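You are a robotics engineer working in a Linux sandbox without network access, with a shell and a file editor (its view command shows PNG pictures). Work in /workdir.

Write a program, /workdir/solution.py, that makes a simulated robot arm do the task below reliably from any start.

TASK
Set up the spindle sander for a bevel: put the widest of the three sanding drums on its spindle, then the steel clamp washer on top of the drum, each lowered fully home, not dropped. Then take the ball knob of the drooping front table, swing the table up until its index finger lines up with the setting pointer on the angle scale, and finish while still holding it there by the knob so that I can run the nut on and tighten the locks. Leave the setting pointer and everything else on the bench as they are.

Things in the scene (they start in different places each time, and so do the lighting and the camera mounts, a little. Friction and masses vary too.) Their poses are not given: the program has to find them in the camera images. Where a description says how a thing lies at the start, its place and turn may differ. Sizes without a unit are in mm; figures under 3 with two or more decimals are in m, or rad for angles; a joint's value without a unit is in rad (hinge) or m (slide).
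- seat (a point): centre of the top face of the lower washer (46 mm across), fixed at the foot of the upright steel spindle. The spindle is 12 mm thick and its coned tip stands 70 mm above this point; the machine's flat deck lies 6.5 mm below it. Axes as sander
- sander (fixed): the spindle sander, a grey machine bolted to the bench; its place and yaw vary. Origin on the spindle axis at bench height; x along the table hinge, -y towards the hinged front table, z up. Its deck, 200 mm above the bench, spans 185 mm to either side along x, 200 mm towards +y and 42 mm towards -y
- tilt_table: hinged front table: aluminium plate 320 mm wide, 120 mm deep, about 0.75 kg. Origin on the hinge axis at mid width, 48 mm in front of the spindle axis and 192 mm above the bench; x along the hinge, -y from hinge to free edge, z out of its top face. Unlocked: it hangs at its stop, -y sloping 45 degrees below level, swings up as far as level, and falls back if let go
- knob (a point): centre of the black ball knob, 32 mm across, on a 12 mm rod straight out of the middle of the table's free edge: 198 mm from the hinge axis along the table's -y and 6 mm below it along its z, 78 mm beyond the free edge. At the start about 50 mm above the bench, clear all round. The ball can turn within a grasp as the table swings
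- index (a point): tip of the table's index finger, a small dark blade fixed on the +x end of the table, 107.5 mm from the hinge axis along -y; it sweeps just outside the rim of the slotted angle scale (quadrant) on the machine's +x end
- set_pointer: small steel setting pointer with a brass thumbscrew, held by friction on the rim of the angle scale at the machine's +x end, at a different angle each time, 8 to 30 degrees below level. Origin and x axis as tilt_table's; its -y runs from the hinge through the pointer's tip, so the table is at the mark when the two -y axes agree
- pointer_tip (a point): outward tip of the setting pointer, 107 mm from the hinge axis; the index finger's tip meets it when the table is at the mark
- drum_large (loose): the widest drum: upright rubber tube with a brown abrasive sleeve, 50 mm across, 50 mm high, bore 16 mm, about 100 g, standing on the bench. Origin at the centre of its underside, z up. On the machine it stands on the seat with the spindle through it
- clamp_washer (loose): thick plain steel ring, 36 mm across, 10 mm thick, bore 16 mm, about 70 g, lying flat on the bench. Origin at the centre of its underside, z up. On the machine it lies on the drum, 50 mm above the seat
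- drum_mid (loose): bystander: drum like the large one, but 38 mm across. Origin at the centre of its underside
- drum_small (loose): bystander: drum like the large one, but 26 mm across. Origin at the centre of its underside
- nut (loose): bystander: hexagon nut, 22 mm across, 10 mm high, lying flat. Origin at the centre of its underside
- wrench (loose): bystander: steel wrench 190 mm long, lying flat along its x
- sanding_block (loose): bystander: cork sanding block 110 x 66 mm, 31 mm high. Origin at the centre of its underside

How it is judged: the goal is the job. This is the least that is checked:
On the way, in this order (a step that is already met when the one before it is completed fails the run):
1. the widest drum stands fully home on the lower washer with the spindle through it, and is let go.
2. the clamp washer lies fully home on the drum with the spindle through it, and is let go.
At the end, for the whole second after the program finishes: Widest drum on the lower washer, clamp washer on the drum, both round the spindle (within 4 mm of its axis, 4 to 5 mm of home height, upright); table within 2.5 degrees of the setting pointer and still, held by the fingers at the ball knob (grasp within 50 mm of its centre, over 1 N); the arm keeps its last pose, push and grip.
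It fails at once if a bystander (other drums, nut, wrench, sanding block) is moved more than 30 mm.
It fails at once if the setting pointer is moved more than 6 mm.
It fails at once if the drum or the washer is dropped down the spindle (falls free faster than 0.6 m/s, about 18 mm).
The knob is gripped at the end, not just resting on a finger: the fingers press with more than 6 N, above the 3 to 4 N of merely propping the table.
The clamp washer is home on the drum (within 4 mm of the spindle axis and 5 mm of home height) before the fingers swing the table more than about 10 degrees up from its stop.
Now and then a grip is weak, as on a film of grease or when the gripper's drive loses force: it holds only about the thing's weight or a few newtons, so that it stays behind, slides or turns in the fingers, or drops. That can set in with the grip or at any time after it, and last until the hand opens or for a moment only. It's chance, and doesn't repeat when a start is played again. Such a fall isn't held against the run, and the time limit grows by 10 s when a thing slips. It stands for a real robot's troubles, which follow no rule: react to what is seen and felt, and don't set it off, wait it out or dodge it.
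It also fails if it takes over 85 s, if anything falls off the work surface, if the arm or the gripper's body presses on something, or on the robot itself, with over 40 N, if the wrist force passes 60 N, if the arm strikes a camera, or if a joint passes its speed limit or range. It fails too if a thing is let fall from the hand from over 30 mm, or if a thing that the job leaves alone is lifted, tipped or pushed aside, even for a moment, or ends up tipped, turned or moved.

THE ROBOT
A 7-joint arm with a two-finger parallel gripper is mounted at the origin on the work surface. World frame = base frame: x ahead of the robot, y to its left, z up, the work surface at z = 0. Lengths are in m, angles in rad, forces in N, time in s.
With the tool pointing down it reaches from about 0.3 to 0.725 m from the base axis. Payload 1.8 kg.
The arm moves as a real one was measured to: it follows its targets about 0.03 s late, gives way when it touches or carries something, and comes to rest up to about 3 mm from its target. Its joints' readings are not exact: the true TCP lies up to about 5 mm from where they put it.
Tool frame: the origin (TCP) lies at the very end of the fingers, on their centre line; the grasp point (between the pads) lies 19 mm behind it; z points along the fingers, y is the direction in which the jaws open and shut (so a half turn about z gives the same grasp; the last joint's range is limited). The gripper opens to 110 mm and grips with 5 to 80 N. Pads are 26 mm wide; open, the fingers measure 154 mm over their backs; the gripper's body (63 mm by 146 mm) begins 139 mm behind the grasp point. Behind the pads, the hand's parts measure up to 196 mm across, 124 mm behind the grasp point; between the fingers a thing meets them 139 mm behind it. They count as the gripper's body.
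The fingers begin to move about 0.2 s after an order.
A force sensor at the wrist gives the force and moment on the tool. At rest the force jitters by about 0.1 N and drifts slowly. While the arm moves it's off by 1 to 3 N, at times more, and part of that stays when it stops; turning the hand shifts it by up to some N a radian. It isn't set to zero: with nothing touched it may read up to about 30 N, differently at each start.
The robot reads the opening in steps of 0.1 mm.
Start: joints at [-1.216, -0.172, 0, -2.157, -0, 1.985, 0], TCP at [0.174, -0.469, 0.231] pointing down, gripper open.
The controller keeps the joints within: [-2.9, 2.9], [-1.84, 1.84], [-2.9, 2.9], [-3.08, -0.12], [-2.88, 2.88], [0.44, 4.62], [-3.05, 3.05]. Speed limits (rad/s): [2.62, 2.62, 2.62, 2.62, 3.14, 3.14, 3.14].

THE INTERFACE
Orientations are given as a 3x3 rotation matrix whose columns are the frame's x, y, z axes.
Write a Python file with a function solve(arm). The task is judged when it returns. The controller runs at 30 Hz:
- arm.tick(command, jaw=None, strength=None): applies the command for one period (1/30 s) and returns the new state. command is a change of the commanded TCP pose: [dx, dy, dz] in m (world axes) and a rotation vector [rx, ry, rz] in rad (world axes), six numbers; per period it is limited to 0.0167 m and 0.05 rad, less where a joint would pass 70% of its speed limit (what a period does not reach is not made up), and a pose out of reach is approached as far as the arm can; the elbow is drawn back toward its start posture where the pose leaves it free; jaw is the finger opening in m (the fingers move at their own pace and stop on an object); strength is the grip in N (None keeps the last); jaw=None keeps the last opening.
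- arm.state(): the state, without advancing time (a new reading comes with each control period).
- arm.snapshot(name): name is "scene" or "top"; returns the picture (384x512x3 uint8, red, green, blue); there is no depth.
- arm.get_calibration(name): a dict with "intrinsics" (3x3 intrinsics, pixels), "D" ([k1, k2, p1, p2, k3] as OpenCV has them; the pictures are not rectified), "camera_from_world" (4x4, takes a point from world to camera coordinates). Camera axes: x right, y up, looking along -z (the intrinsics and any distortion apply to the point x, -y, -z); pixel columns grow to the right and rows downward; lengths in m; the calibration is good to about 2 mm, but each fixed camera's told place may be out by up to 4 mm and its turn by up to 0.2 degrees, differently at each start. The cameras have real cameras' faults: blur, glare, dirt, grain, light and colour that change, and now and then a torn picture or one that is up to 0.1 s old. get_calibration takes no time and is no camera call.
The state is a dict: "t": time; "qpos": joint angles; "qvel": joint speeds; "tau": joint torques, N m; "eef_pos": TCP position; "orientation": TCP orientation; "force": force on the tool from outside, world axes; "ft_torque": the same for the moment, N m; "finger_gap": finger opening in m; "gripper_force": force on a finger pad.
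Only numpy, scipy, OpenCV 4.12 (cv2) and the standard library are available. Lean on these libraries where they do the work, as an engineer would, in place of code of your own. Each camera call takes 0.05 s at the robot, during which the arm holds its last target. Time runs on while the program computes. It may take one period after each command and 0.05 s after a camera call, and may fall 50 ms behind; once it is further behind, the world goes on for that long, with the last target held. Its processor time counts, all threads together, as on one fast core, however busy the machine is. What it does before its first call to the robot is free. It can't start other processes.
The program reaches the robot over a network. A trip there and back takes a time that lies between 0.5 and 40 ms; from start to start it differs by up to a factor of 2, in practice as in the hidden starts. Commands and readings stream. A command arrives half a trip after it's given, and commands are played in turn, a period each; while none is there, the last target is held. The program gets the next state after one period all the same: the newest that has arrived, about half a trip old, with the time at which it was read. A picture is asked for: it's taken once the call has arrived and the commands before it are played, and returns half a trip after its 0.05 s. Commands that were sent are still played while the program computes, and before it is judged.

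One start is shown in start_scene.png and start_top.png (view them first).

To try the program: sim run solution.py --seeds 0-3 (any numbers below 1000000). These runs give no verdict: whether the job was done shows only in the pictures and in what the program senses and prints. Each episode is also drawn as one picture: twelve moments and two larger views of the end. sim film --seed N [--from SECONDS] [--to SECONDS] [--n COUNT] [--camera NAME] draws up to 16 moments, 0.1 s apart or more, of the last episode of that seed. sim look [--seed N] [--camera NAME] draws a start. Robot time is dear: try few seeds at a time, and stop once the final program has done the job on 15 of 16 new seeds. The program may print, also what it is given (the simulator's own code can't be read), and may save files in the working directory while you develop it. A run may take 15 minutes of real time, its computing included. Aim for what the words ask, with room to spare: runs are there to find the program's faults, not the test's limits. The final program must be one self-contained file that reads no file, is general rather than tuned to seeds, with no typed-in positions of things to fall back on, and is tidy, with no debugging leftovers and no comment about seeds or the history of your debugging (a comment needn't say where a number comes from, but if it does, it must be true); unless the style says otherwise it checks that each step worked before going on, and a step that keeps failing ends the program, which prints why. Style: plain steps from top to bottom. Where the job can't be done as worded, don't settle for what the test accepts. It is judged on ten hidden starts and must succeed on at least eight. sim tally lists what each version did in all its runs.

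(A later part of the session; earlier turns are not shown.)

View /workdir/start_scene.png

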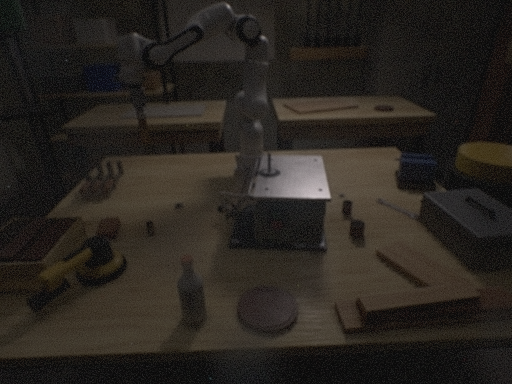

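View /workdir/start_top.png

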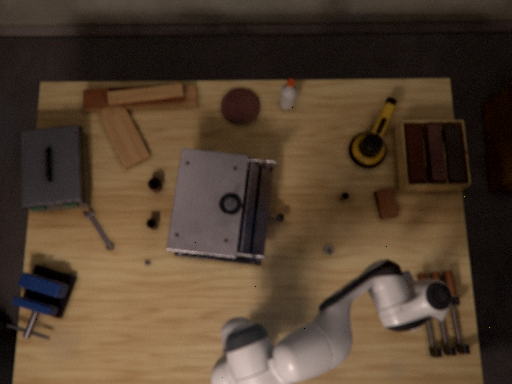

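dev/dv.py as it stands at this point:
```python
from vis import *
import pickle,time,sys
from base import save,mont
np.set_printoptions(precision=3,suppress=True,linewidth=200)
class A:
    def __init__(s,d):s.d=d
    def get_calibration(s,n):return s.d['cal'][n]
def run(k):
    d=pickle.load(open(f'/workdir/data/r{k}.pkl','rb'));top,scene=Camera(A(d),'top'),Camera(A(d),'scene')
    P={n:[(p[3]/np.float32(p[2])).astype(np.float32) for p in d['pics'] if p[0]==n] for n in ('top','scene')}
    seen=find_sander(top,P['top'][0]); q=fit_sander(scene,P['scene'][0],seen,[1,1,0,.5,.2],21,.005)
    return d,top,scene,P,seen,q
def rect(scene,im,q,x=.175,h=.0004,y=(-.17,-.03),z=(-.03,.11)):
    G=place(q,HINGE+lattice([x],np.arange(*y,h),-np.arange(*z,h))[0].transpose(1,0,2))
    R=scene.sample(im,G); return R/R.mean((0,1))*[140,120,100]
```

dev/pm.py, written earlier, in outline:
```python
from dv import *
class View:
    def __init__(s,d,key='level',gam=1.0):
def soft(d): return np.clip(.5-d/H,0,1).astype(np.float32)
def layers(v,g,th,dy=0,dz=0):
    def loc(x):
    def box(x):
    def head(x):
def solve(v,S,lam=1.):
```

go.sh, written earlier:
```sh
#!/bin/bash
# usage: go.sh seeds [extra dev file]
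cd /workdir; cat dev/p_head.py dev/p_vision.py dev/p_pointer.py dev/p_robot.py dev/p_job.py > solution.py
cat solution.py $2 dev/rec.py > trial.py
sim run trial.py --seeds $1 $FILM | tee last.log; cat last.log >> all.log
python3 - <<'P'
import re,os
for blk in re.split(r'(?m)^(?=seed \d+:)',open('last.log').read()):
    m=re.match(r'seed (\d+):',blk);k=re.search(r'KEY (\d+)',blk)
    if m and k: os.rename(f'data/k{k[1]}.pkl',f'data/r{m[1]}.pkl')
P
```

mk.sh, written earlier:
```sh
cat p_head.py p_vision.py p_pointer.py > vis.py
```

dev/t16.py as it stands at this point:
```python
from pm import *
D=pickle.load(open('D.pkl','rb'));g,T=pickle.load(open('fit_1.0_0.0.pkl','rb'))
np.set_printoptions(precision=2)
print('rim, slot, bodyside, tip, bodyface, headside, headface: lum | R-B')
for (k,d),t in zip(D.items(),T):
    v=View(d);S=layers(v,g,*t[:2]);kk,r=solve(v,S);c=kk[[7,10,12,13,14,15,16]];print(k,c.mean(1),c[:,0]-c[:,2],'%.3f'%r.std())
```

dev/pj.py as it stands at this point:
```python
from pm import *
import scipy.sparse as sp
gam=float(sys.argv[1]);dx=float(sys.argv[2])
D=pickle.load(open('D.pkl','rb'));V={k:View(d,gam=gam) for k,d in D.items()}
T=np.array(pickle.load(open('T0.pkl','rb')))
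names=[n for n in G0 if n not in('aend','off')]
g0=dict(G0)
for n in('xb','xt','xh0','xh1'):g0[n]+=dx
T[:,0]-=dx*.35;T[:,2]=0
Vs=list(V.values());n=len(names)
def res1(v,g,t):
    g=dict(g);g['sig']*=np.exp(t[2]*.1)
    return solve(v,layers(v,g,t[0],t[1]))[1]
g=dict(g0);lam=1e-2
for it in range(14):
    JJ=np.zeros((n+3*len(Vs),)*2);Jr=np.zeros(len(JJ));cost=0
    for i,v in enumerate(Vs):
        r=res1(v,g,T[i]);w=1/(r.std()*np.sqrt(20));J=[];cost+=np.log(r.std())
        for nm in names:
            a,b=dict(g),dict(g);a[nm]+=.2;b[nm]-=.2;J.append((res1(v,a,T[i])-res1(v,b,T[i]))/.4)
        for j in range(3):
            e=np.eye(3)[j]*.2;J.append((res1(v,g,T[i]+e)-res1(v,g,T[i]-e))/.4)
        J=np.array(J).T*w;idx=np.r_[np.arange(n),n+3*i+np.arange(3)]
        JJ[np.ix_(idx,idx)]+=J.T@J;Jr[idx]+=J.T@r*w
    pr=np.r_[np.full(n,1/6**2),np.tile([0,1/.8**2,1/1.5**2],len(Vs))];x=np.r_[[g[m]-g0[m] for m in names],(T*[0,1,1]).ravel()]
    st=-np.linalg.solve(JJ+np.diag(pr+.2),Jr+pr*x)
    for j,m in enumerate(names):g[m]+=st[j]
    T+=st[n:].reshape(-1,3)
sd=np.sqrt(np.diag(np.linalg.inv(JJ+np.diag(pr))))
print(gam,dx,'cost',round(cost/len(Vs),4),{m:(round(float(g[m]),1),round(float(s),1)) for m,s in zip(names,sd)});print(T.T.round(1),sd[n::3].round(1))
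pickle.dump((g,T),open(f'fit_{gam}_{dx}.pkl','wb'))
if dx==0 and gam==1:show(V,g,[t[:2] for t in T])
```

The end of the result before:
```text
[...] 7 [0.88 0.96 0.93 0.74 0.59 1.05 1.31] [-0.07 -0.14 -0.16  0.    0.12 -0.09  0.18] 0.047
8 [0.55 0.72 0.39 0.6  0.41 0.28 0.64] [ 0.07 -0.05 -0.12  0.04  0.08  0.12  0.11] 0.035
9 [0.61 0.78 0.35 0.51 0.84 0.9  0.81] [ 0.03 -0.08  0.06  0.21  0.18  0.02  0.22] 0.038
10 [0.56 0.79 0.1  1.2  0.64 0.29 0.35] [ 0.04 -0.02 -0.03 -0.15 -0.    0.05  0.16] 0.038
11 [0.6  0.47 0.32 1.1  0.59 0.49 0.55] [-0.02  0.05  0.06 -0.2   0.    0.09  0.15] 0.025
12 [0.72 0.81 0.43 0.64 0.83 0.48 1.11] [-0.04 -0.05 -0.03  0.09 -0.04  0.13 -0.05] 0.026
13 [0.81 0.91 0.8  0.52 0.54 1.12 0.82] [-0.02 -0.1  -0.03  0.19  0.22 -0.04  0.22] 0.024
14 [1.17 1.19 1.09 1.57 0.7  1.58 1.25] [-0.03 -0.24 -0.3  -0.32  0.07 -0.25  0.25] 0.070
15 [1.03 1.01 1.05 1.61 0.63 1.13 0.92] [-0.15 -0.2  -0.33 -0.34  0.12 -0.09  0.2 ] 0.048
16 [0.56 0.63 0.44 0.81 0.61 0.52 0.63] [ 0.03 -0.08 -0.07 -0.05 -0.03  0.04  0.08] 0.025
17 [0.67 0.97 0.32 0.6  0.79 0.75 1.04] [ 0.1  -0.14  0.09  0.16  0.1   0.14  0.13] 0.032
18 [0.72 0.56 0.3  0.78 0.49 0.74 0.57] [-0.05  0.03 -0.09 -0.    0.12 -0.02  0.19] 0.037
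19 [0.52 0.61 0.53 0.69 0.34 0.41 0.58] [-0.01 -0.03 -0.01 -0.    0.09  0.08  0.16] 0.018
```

```bash
cd /workdir/dev; cat > pm2.py <<'E'
from dv import *
H=1.25
Y,Z=np.meshgrid(np.arange(52,132,H,dtype=np.float32),np.arange(-6,92,H,dtype=np.float32))
G0=dict(xq=174.5,rq=100.,rin=95.,xb=180.,ra=89.,rb=101.,w=6.,xt=178.,wt=4.,xh0=184.,xh1=189.,rt=97.,rho=7.,xs=192.,rs=3.5,sig=2.5,py=-129.,off=0.)
XO={0:-2.5,1:4.6,2:-4.4,7:-1.8,8:2,9:-5.8,10:1.1,11:4.6,12:2.4,13:-7.9,14:2.1,15:2,16:4.6,17:3.8,18:.8,19:-3.6,4:3.3,5:3.1,6:2.6}
class View:
    def __init__(s,k,d,key='level',gam=1.0):
        s.scene=sc=Camera(A(d),'scene');q=d['seen']+[XO[k]/1e3,0,0];aim_at_sander(sc,(d['start']+d['level'])/2,q)
        P=HINGE+np.stack([0*Y+175,-Y,-Z],-1)/1e3
        im=sc.sample(d[key],place(q,P))
        im=im**gam; s.im=im/im[:,Y[0]>105].mean((0,1))/gam
        c=place([0,0,-q[2]],sc.position-[*q[:2],0])
        ray=c-P; s.sy=(ray[...,1]/ray[...,0]).astype(np.float32); s.sz=(ray[...,2]/ray[...,0]).astype(np.float32)
        s.dist=np.linalg.norm(ray[30,30])
        R=np.hypot(Y,Z);An=np.degrees(np.arctan2(Z,Y))
        s.m=(R>89)&(R<122)&(An>7)&(An<47)&(np.hypot(Y-80+s.sy*5,Z-10)>15)&(np.hypot(Y-113,Z-2)>16)
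def soft(d): return np.clip(.5-d/H,0,1).astype(np.float32)
def layers(v,g,th,dy=0,dz=0):
    g={k:float(x) for k,x in g.items()};dy=float(dy)
    at=lambda x:(Y-dy-v.sy*(x-175),Z-dz-v.sz*(x-175))
    c,s=float(np.cos(np.radians(th))),float(np.sin(np.radians(th)))
    def loc(x):
        y,z=at(x);return y*c+z*s,-y*s+z*c
    y,z=at(175-(192-10-Z)/v.sz)
    plate=soft(y-(-48-g['py']))
    y,z=at(g['xq']);r=np.hypot(y,z);an=np.degrees(np.arctan2(z,y))
    rim=soft(r-g['rq']);slot=soft(r-g['rin'])
    def box(x):
        a,b=loc(x);return np.maximum(np.maximum(g['ra']-a,a-g['rb']),abs(b)-g['w'])
    def head(x,rho=g['rho']):
        a,b=loc(x);return np.hypot(a-g['rt'],b-g['off'])-rho
    a,b=loc(g['xt']);tip=soft(np.maximum(np.maximum(98-a,a-107),abs(b)-g['wt']*(109-a)/7))
    sw=lambda f,x0,x1:soft(np.min([f(float(x)) for x in np.linspace(x0,x1,4)],0))
    u,w=(Y-100)/20,(Z-40)/30;t=(an-25)/20
    st=[(np.ones_like(plate),[1,u,w,w*w,u*w,w**3]),(plate,[1]),(rim,[1,t,t*t]),(slot,[1,t]),(sw(box,g['xq'],g['xb']),[1]),(tip,[1]),(soft(box(g['xb'])),[1]),(sw(head,g['xh0'],g['xh1']),[1]),(soft(head(g['xh1'])),[1]),(soft(head(g['xs'],g['rs'])),[1])]
    cols=[];free=np.ones_like(plate)
    for m,bs in st[::-1]:
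        cols+=[(free*m*b).astype(np.float32) for b in bs[::-1]];free=free*(1-m)
    S=np.stack(cols[::-1],-1);sg=g['sig']*v.dist/H
    return cv2.GaussianBlur(S,(0,0),sg,sigmaY=sg*1.17)
M=np.array([[1,1,1],[1,0,-1],[-.5,1,-.5]]).T*[1/3,1.,1.]
def solve(v,S):
    X=S[v.m].astype(float);b=v.im[v.m]@M;n=X.shape[1];K=[];R=[]
    for ch,(lam,mu,wt) in enumerate(((.4,[0]*6,1),(1.5,[-.03,0,0,.15,.2,.2],1.),(2,[0]*6,1.))):
        Pm=np.eye(n)*.05;Pm[0,0]=Pm[7,7]=0;t=np.zeros(n)
        for j,i in enumerate(range(12,18)): Pm[i]=0;Pm[i,i]=lam;Pm[i,10]=-lam;t[i]=mu[j]*lam
        XX=np.r_[X,Pm];bb=np.r_[b[:,ch],t]
        k=np.linalg.solve(XX.T@XX+1e-9*np.eye(n),XX.T@bb);K.append(k);R.append((XX@k-bb)*wt)
    return np.array(K).T,np.concatenate(R)
def show(V,g,T):
    out=[]
    for (k,v),t in zip(V.items(),T):
        S=layers(v,g,*t);kk,r=solve(v,S);Mo=S@kk@np.linalg.inv(M)
        Rr=np.where(v.m[...,None],1+3*(v.im-Mo),.5)
        I=np.hstack([a[:,::-1] for a in (v.im,np.where(v.m[...,None],Mo,v.im*.5),Rr)])*[170,145,115]
        I=cv2.resize(I,None,fx=2.5,fy=2.5,interpolation=cv2.INTER_CUBIC);cv2.putText(I,'%d %.1f'%(k,t[0]),(3,190),0,.6,(255,255,255),2);out.append(I)
    save('A',mont(out,4))
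E
sed -e 's/from pm import/from pm2 import/; s/View(d,gam=gam)/View(k,d,gam=gam)/; s/(.xb.,.xt.,.xh0.,.xh1.)/("xb","xt","xh0","xh1","xs")/; s/fit_{gam}/fit2_{gam}/' pj.py > pj2.py
export OMP_NUM_THREADS=1 OPENBLAS_NUM_THREADS=1; (python3 pj2.py 1 0 & python3 pj2.py 2.2 0 & python3 pj2.py 1.6 4 & python3 pj2.py 1.6 -3; wait)
sed -e 's/from pm import/from pm2 import/; s/View(d)/View(k,d)/; s/fit_1/fit2_1/; s/15,16\]/15,16,17]/; s/c.mean(1),c\[:,0\]-c\[:,2\]/c[:,0],c[:,1]/' t16.py > t17.py; python3 t17.py
```

```text
2.2 0.0 cost -4.1286 {'xq': (168.6, 0.5), 'rq': (102.4, 0.3), 'rin': (101.0, 0.3), 'xb': (181.1, 0.5), 'ra': (89.9, 0.3), 'rb': (98.9, 0.3), 'w': (8.2, 0.2), 'xt': (177.8, 0.5), 'wt': (6.1, 0.2), 'xh0': (180.0, 0.6), 'xh1': (191.8, 0.5), 'rt': (97.6, 0.2), 'rho': (4.4, 0.1), 'xs': (197.9, 1.5), 'rs': (0.7, 0.3), 'sig': (2.5, 0.1), 'py': (-130.8, 0.2)}
[[25.9 12.5 26.1 16.3 17.4 23.  27.5 15.8 30.3 10.5 27.7 12.5 28.3 18.1 19.7 24.9 25.  13.1 23.8]
 [-3.3 -0.6  2.5 -0.3 -0.2  1.4  1.   1.2  0.9 -1.  -0.8 -0.8 -1.7  0.2 -0.2  0.2 -1.9 -0.6 -0. ]
 [ 0.8 -1.3  1.5 -1.6  0.5  0.5  0.4 -0.3  1.9 -0.9  0.2 -0.   0.1 -0.5  0.2 -0.3  0.9 -1.5 -0.6]] [0.3 0.2 0.3 0.3 0.3 0.3 0.3 0.2 0.4 0.3 0.2 0.2 0.3 0.2 0.2 0.3 0.3 0.2 0.2]
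1.0 0.0 cost -3.9764 {'xq': (171.2, 0.5), 'rq': (100.9, 0.3), 'rin': (99.3, 0.3), 'xb': (182.8, 0.6), 'ra': (89.5, 0.3), 'rb': (98.3, 0.5), 'w': (6.9, 0.2), 'xt': (177.5, 0.5), 'wt': (6.4, 0.3), 'xh0': (177.3, 0.7), 'xh1': (189.8, 0.6), 'rt': (97.3, 0.2), 'rho': (4.5, 0.1), 'xs': (196.8, 0.7), 'rs': (2.7, 0.2), 'sig': (2.5, 0.1), 'py': (-130.0, 0.2)}
[[26.2 12.8 25.8 15.8 17.5 22.2 28.4 16.  29.6 10.5 26.7 13.2 28.8 18.8 20.1 24.6 25.2 13.6 23. ]
 [-3.3 -0.7  2.2 -0.7  0.3  0.8  2.3  0.8  0.6 -0.9 -2.2 -0.2 -1.4  0.2  0.7  0.3 -1.6  0.6 -1.4]
 [ 1.1 -1.5  1.  -1.  -0.3  0.7  0.4 -0.5  0.9 -1.1  0.6 -0.4 -0.5  1.5  0.7 -0.3  0.8 -2.1 -0.1]] [0.3 0.2 0.3 0.3 0.3 0.3 0.3 0.2 0.3 0.3 0.2 0.2 0.3 0.2 0.2 0.3 0.3 0.2 0.2]
1.6 4.0 cost -4.0686 {'xq': (168.5, 0.5), 'rq': (102.1, 0.3), 'rin': (100.7, 0.3), 'xb': (180.6, 0.5), 'ra': (90.0, 0.2), 'rb': (98.5, 0.3), 'w': (7.9, 0.2), 'xt': (177.8, 0.5), 'wt': (6.4, 0.3), 'xh0': (178.8, 0.6), 'xh1': (190.7, 0.5), 'rt': (97.4, 0.2), 'rho': (4.5, 0.1), 'xs': (198.1, 0.8), 'rs': (1.7, 0.2), 'sig': (2.5, 0.1), 'py': (-130.5, 0.2)}
[[26.2 12.6 26.  16.  17.7 22.8 27.9 15.9 30.3 10.5 27.1 12.8 28.5 18.3 19.8 24.7 25.  13.3 23.4]
 [-3.1 -0.8  2.6 -0.6  0.1  1.5  1.6  0.7  0.7 -0.8 -1.7 -0.6 -1.6  0.5  0.2  0.2 -1.9 -0.2 -0.8]
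 [ 0.9 -1.4  1.1 -1.1  0.3  0.7  0.3 -0.6  1.4 -0.8  0.9 -0.2 -0.1  0.   0.4 -0.5  0.8 -1.7 -0.4]] [0.3 0.2 0.3 0.3 0.3 0.3 0.3 0.2 0.3 0.3 0.2 0.2 0.3 0.2 0.2 0.3 0.3 0.2 0.2]
1.6 -3.0 cost -4.0692 {'xq': (168.6, 0.4), 'rq': (102.1, 0.3), 'rin': (100.7, 0.3), 'xb': (179.4, 0.5), 'ra': (90.1, 0.2), 'rb': (98.2, 0.3), 'w': (8.2, 0.2), 'xt': (176.4, 0.5), 'wt': (5.9, 0.2), 'xh0': (177.8, 0.6), 'xh1': (190.0, 0.5), 'rt': (97.5, 0.2), 'rho': (4.5, 0.1), 'xs': (197.3, 0.7), 'rs': (1.8, 0.2), 'sig': (2.5, 0.1), 'py': (-130.5, 0.2)}
[[26.5 13.  25.9 16.2 17.8 22.8 28.1 16.2 30.3 10.8 27.4 13.1 28.9 18.7 20.4 24.9 25.3 13.7 23.6]
 [-3.2 -0.5  2.4 -0.5  0.4  1.2  1.8  0.7  0.7 -0.7 -1.5 -0.3 -1.1  0.5  0.2  0.2 -1.8  0.1 -0.6]
 [ 0.9 -1.5  1.3 -1.2  0.4  0.5  0.4 -0.5  1.5 -1.1  0.7 -0.2 -0.   0.1  0.6 -0.4  0.7 -1.9 -0.3]] [0.3 0.2 0.2 0.3 0.3 0.3 0.3 0.2 0.3 0.3 0.2 0.2 0.3 0.2 0.2 0.3 0.3 0.2 0.2]
rim, slot, bodyside, tip, bodyface, headside, headface: lum | R-B
0 [0.97 0.91 0.89 0.85 0.59 0.53 0.86 0.87] [-0.3  -0.11 -0.17 -0.1   0.05  0.05  0.13  0.17] 0.019
1 [0.33 0.75 0.41 0.36 0.49 0.85 0.75 0.84] [-0.03 -0.03 -0.1   0.13 -0.03 -0.01  0.14  0.13] 0.021
2 [1.11 0.81 0.72 0.81 0.97 0.98 0.92 0.83] [-0.05 -0.01  0.02  0.07  0.05  0.12  0.23  0.2 ] 0.016
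4 [0.45 0.55 0.33 0.75 0.63 0.29 0.44 0.61] [ 0.09  0.01 -0.04 -0.   -0.    0.06  0.11  0.14] 0.015
5 [0.79 0.75 0.22 0.76 0.67 0.5  0.99 1.01] [-0.03 -0.01 -0.04  0.09  0.12  0.16  0.18  0.17] 0.020
6 [0.92 0.64 0.51 1.05 0.67 0.49 0.48 0.71] [-0.15 -0.11 -0.17 -0.13 -0.13 -0.04  0.03  0.02] 0.017
7 [1.02 0.9  0.76 0.64 0.69 1.39 1.05 0.76] [-0.04 -0.11 -0.08  0.04  0.07  0.02  0.14  0.09] 0.024
8 [0.48 0.7  0.47 0.58 0.49 0.29 0.5  0.66] [ 0.25 -0.05 -0.12  0.02  0.01  0.11  0.15  0.13] 0.020
9 [0.64 0.77 0.43 0.58 0.88 0.86 0.85 0.77] [-0.03 -0.05  0.04  0.11  0.1   0.1   0.19  0.17] 0.021
10 [0.42 0.77 0.21 1.25 0.65 0.32 0.27 0.88] [ 0.12 -0.02 -0.04 -0.1   0.    0.05  0.16  0.09] 0.021
11 [0.17 0.5  0.37 1.24 0.42 0.5  0.51 0.44] [ 0.06  0.03  0.05 -0.12  0.04  0.06  0.16  0.21] 0.015
12 [0.74 0.8  0.4  0.94 0.48 0.64 0.54 0.97] [-0.04 -0.05 -0.08 -0.06  0.04  0.01  0.15  0.08] 0.013
13 [0.79 0.9  0.78 0.59 0.57 1.11 0.85 0.9 ] [-0.06 -0.08 -0.03  0.09  0.09  0.04  0.19  0.17] 0.015
14 [0.9  1.21 1.29 1.71 0.62 1.38 1.55 1.07] [ 0.25 -0.22 -0.38 -0.33 -0.05 -0.19  0.1   0.24] 0.044
15 [0.77 1.03 1.01 1.66 0.63 1.11 1.   0.91] [-0.09 -0.2  -0.3  -0.31 -0.   -0.12  0.18  0.16] 0.029
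16 [0.6  0.63 0.5  0.84 0.61 0.5  0.61 0.62] [ 0.14 -0.07 -0.08 -0.05 -0.05  0.04  0.09  0.09] 0.014
17 [0.61 0.97 0.87 0.55 0.64 0.47 0.98 0.97] [ 0.22 -0.12 -0.14  0.09  0.    0.16  0.17  0.15] 0.023
18 [1.12 0.58 0.3  0.83 0.54 0.77 0.51 1.  ] [-0.17  0.02 -0.04  0.01  0.08  0.02  0.19  0.11] 0.021
19 [0.59 0.59 0.53 0.79 0.36 0.38 0.57 0.56] [-0.07 -0.02 -0.03 -0.03  0.05  0.1   0.14  0.18] 0.010
```

```bash
cd /workdir/dev; cat > x_truth.py <<'E'


def solve(arm):
    hand = Hand(arm)
    top = Camera(arm, "top")
    s = find_sander(top, top.picture(4))
    ex = heading(s[2]); g = 0.05
    hand.open(g)
    p = place(s, [0.175, -0.105, 0.19])
    hand.move(p + UP * 0.05, nearest_yaw(s[2] + np.pi / 2, hand.yaw, p))
    hand.reach(p, tolerance=0.002, speed=0.2)
    face = hand.touch(-ex, 0.045, speed=0.03, threshold=2.5)
    face = face + ex * 0.00023 * (hand.force @ ex)
    p = face + ex * 0.011 + place([0, 0, s[2]], [0, -0.036, 0.002])
    hand.move(face + ex * 0.011 + UP * 0.004)
    hand.reach(p, tolerance=0.001)
    z = hand.touch(-UP, 0.06, speed=0.015, threshold=1.6)
    print('TRUTH', None if z is None else round(z[2] * 1e3, 2), hand.force.round(1), round(((face - [*s[:2], 0]) @ ex + hand.gap / 2) * 1e3, 1))
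    if z is None: return
    hand.move(z + UP * 0.003); hand.move(z + UP * 0.003 + ex * 0.016); hand.move(z - UP * 0.009 + ex * 0.016); hand.wait(0.15)
    x = hand.touch(-ex, 0.02, speed=0.02, threshold=2.0)
    if x is not None: print('OUT', round(((x - face) @ ex + 0.00023 * (hand.force @ ex)) * 1e3, 1))
E
cat > go2.sh <<'E'
cd /workdir; cat dev/p_head.py dev/p_vision.py dev/p_robot.py dev/p_job.py $2 > trial.py; sim run trial.py --seeds $1 | grep -v -e printed -e drawn | tee -a truth.log
E
sh go2.sh 7,12,17 dev/x_truth.py
```

```text
seed 7: stopped at 5.59 s: the program stopped with an error, or used up its computing time (5.59 s, 0.05 s of it while the program computed)
  peaks (forces smoothed over 0.04 s; joint_speed as a share of its limit): {'wrist_N': 3.19, 'joint_speed': 0.4}
    Traceback (most recent call last):
      File "/workdir/trial.py", line 557, in solve
        face = face + ex * 0.00023 * (hand.force @ ex)
               ~~~~~^~~~~~~~~~~~~~~~~~~~~~~~~~~~~~~~~~
    TypeError: unsupported operand type(s) for +: 'NoneType' and 'float'
seed 12: stopped at 5.58 s: the program stopped with an error, or used up its computing time (5.58 s, 0.12 s of it while the program computed)
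  peaks (forces smoothed over 0.04 s; joint_speed as a share of its limit): {'wrist_N': 3.07, 'joint_speed': 0.4}
    Traceback (most recent call last):
      File "/workdir/trial.py", line 557, in solve
        face = face + ex * 0.00023 * (hand.force @ ex)
               ~~~~~^~~~~~~~~~~~~~~~~~~~~~~~~~~~~~~~~~
    TypeError: unsupported operand type(s) for +: 'NoneType' and 'float'
seed 17: stopped at 5.48 s: the program stopped with an error, or used up its computing time (5.48 s, 0.27 s of it while the program computed)
  peaks (forces smoothed over 0.04 s; joint_speed as a share of its limit): {'wrist_N': 3.1, 'joint_speed': 0.38}
    Traceback (most recent call last):
      File "/workdir/trial.py", line 557, in solve
        face = face + ex * 0.00023 * (hand.force @ ex)
               ~~~~~^~~~~~~~~~~~~~~~~~~~~~~~~~~~~~~~~~
    TypeError: unsupported operand type(s) for +: 'NoneType' and 'float'
3 run
```

```bash
cd /workdir/dev; cat > x_truth.py <<'E'


def solve(arm):
    hand = Hand(arm)
    top = Camera(arm, "top")
    s = find_sander(top, top.picture(4))
    ex = heading(s[2]); g = 0.04
    hand.open(g)
    p = place(s, [0, 0, 0.255])
    hand.move(p + UP * 0.045, nearest_yaw(s[2] + np.pi / 2, hand.yaw, p))
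    hand.move(p); hand.wait(0.1)
    t = hand.touch(ex, 0.045, speed=0.03, threshold=2.5)
    off = (t - p) @ ex - (hand.gap / 2 - SPINDLE_RADIUS + 0.00023 * (-hand.force @ ex))
    s[:2] += (ex * off)[:2]
    hand.move(p + ex * off); hand.move(p + ex * off + UP * 0.04)
    p = place(s, [0.185 - g / 2, -0.140, 0.195])
    hand.move(p + UP * 0.1); hand.reach(p, tolerance=0.001)
    z = hand.touch(-UP, 0.065, speed=0.018, threshold=1.6)
    print('TRUTH', None if z is None else round(z[2] * 1e3, 2), hand.force.round(1), 'off', round(off * 1e3, 1), round(hand.state['gripper_force'],1))
    if z is None: return
    hand.move(z + UP * 0.003); hand.move(z + UP * 0.003 + ex * 0.016); hand.move(z - UP * 0.009 + ex * 0.016); hand.wait(0.15)
    x = hand.touch(-ex, 0.025, speed=0.02, threshold=2.0)
    if x is not None: print('OUT', round(((x - [*s[:2], 0]) @ ex + hand.gap / 2 + 0.00023 * (hand.force @ ex)) * 1e3, 1))
E
sh go2.sh 7,12 dev/x_truth.py
```

```text
seed 7: ran (11.97 s)
  peaks (forces smoothed over 0.04 s; joint_speed as a share of its limit): {'wrist_N': 3.66, 'joint_speed': 0.5}
    TRUTH None [-0.4  0.1  0.3] off 0.6 0.0
seed 12: ran (12.69 s, 0.24 s of it while the program computed)
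  peaks (forces smoothed over 0.04 s; joint_speed as a share of its limit): {'wrist_N': 3.83, 'joint_speed': 0.5}
    TRUTH None [-0.5  0.5 -0.1] off 4.2 0.1
2 run
```

```bash
cd /workdir/dev; cat > x_back.py <<'E'


def solve(arm):
    hand = Hand(arm)
    top, scene = Camera(arm, "top"), Camera(arm, "scene")
    s = find_sander(top, top.picture(4))
    c = place([0, 0, -s[2]], scene.position - [*s[:2], 0]) - [0.175, -0.14, 0.16]
    sy = c[1] / c[0]
    hand.open(0.0)
    p = place(s, [0.10, -0.048 - max(0.116, 0.102 + 0.06 * sy), 0.07])
    out = place([0, 0, s[2]], [0, -0.045, 0])
    hand.move(p + out + UP * 0.1, nearest_yaw(s[2] + np.pi / 2, hand.yaw, p))
    hand.reach(p + out, tolerance=0.003)
    scene.picture(50)
    hand.reach(p, tolerance=0.003, speed=0.1)
    scene.picture(50)
    print(hand.force)
E
mkdir -p ../data/keep; cp ../data/r*.pkl ../data/keep/; ./go.sh 2,7,12,17 dev/x_back.py | grep -v -e KEY -e printed -e drawn; cd ../data; for k in 2 7 12 17; do mv r$k.pkl b$k.pkl; cp keep/r$k.pkl .; done; cd ../dev
cat > t18.py <<'E'
from pm2 import *
D=pickle.load(open('D.pkl','rb'));out=[]
g,T=pickle.load(open('fit2_1.6_4.0.pkl','rb'));g1,T1=pickle.load(open('fit_1.0_0.0.pkl','rb'))
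for k in map(int,sys.argv[1:]):
    b=pickle.load(open(f'../data/b{k}.pkl','rb'));a,c=[(p[3]/np.float32(p[2])).astype(np.float32) for p in b['pics'][1:]]
    d=dict(D[k],a=a,c=c);v=View(k,d);q=d['seen']+[XO[k]/1e3,0,0];i=list(D).index(k)
    h=.2;P=place(q,HINGE+np.stack(np.broadcast_arrays(175,np.arange(-125,-65,h)[None],-np.arange(0,80,h)[:,None]),-1)/1e3)
    L,Aa,C=[v.scene.sample(x,P) for x in (d['level'],a,c)];m=Aa[:,:60].mean()
    ref=lambda x:v.scene.sample(x,place(q,lattice([.185],np.arange(.0,.15,.005),np.arange(.05,.17,.005))[0])).mean()
    C*=ref(a)/ref(c)
    row=[L/L[:,:60].mean()*150,Aa/m*150,C/m*150,np.repeat((blur((Aa-C).mean(2),3)/m*400+60)[...,None],3,2)]
    for j,I in enumerate(row):
      if j in(0,3):
        for t,col in ((T[i],(255,0,0)),(T1[i],(0,255,255))):
            th=np.radians(t[0]);y=97.4*np.cos(th)+16*v.sy[30,30]+T[i][1];z=97.4*np.sin(th)+16*v.sz[30,30]
            cv2.circle(I,(int((125-y)/h),int(z/h)),int(4.5/h),col)
    out.append(np.hstack(row))
save('A',mont(out,1))
E
sh mk.sh; python3 t18.py 2 7 12 17
```

View /tmp/A.png

```text
seed 2: ran (10.19 s)
  peaks (forces smoothed over 0.04 s; joint_speed as a share of its limit): {'wrist_N': 3.37, 'joint_speed': 0.45}
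    [-0.10113701 -0.42826286 -0.11300656]
seed 7: ran (10.39 s)
  peaks (forces smoothed over 0.04 s; joint_speed as a share of its limit): {'wrist_N': 3.28, 'joint_speed': 0.41}
    [-0.01307322 -0.51831844  0.10902718]
seed 12: ran (10.67 s)
  peaks (forces smoothed over 0.04 s; joint_speed as a share of its limit): {'wrist_N': 3.25, 'joint_speed': 0.41}
    [-0.20122801 -0.20177234  0.28628561]
seed 17: ran (10.57 s)
  peaks (forces smoothed over 0.04 s; joint_speed as a share of its limit): {'wrist_N': 3.3, 'joint_speed': 0.35}
    [ 0.1424956  -0.24847514 -0.14984215]
4 run
```

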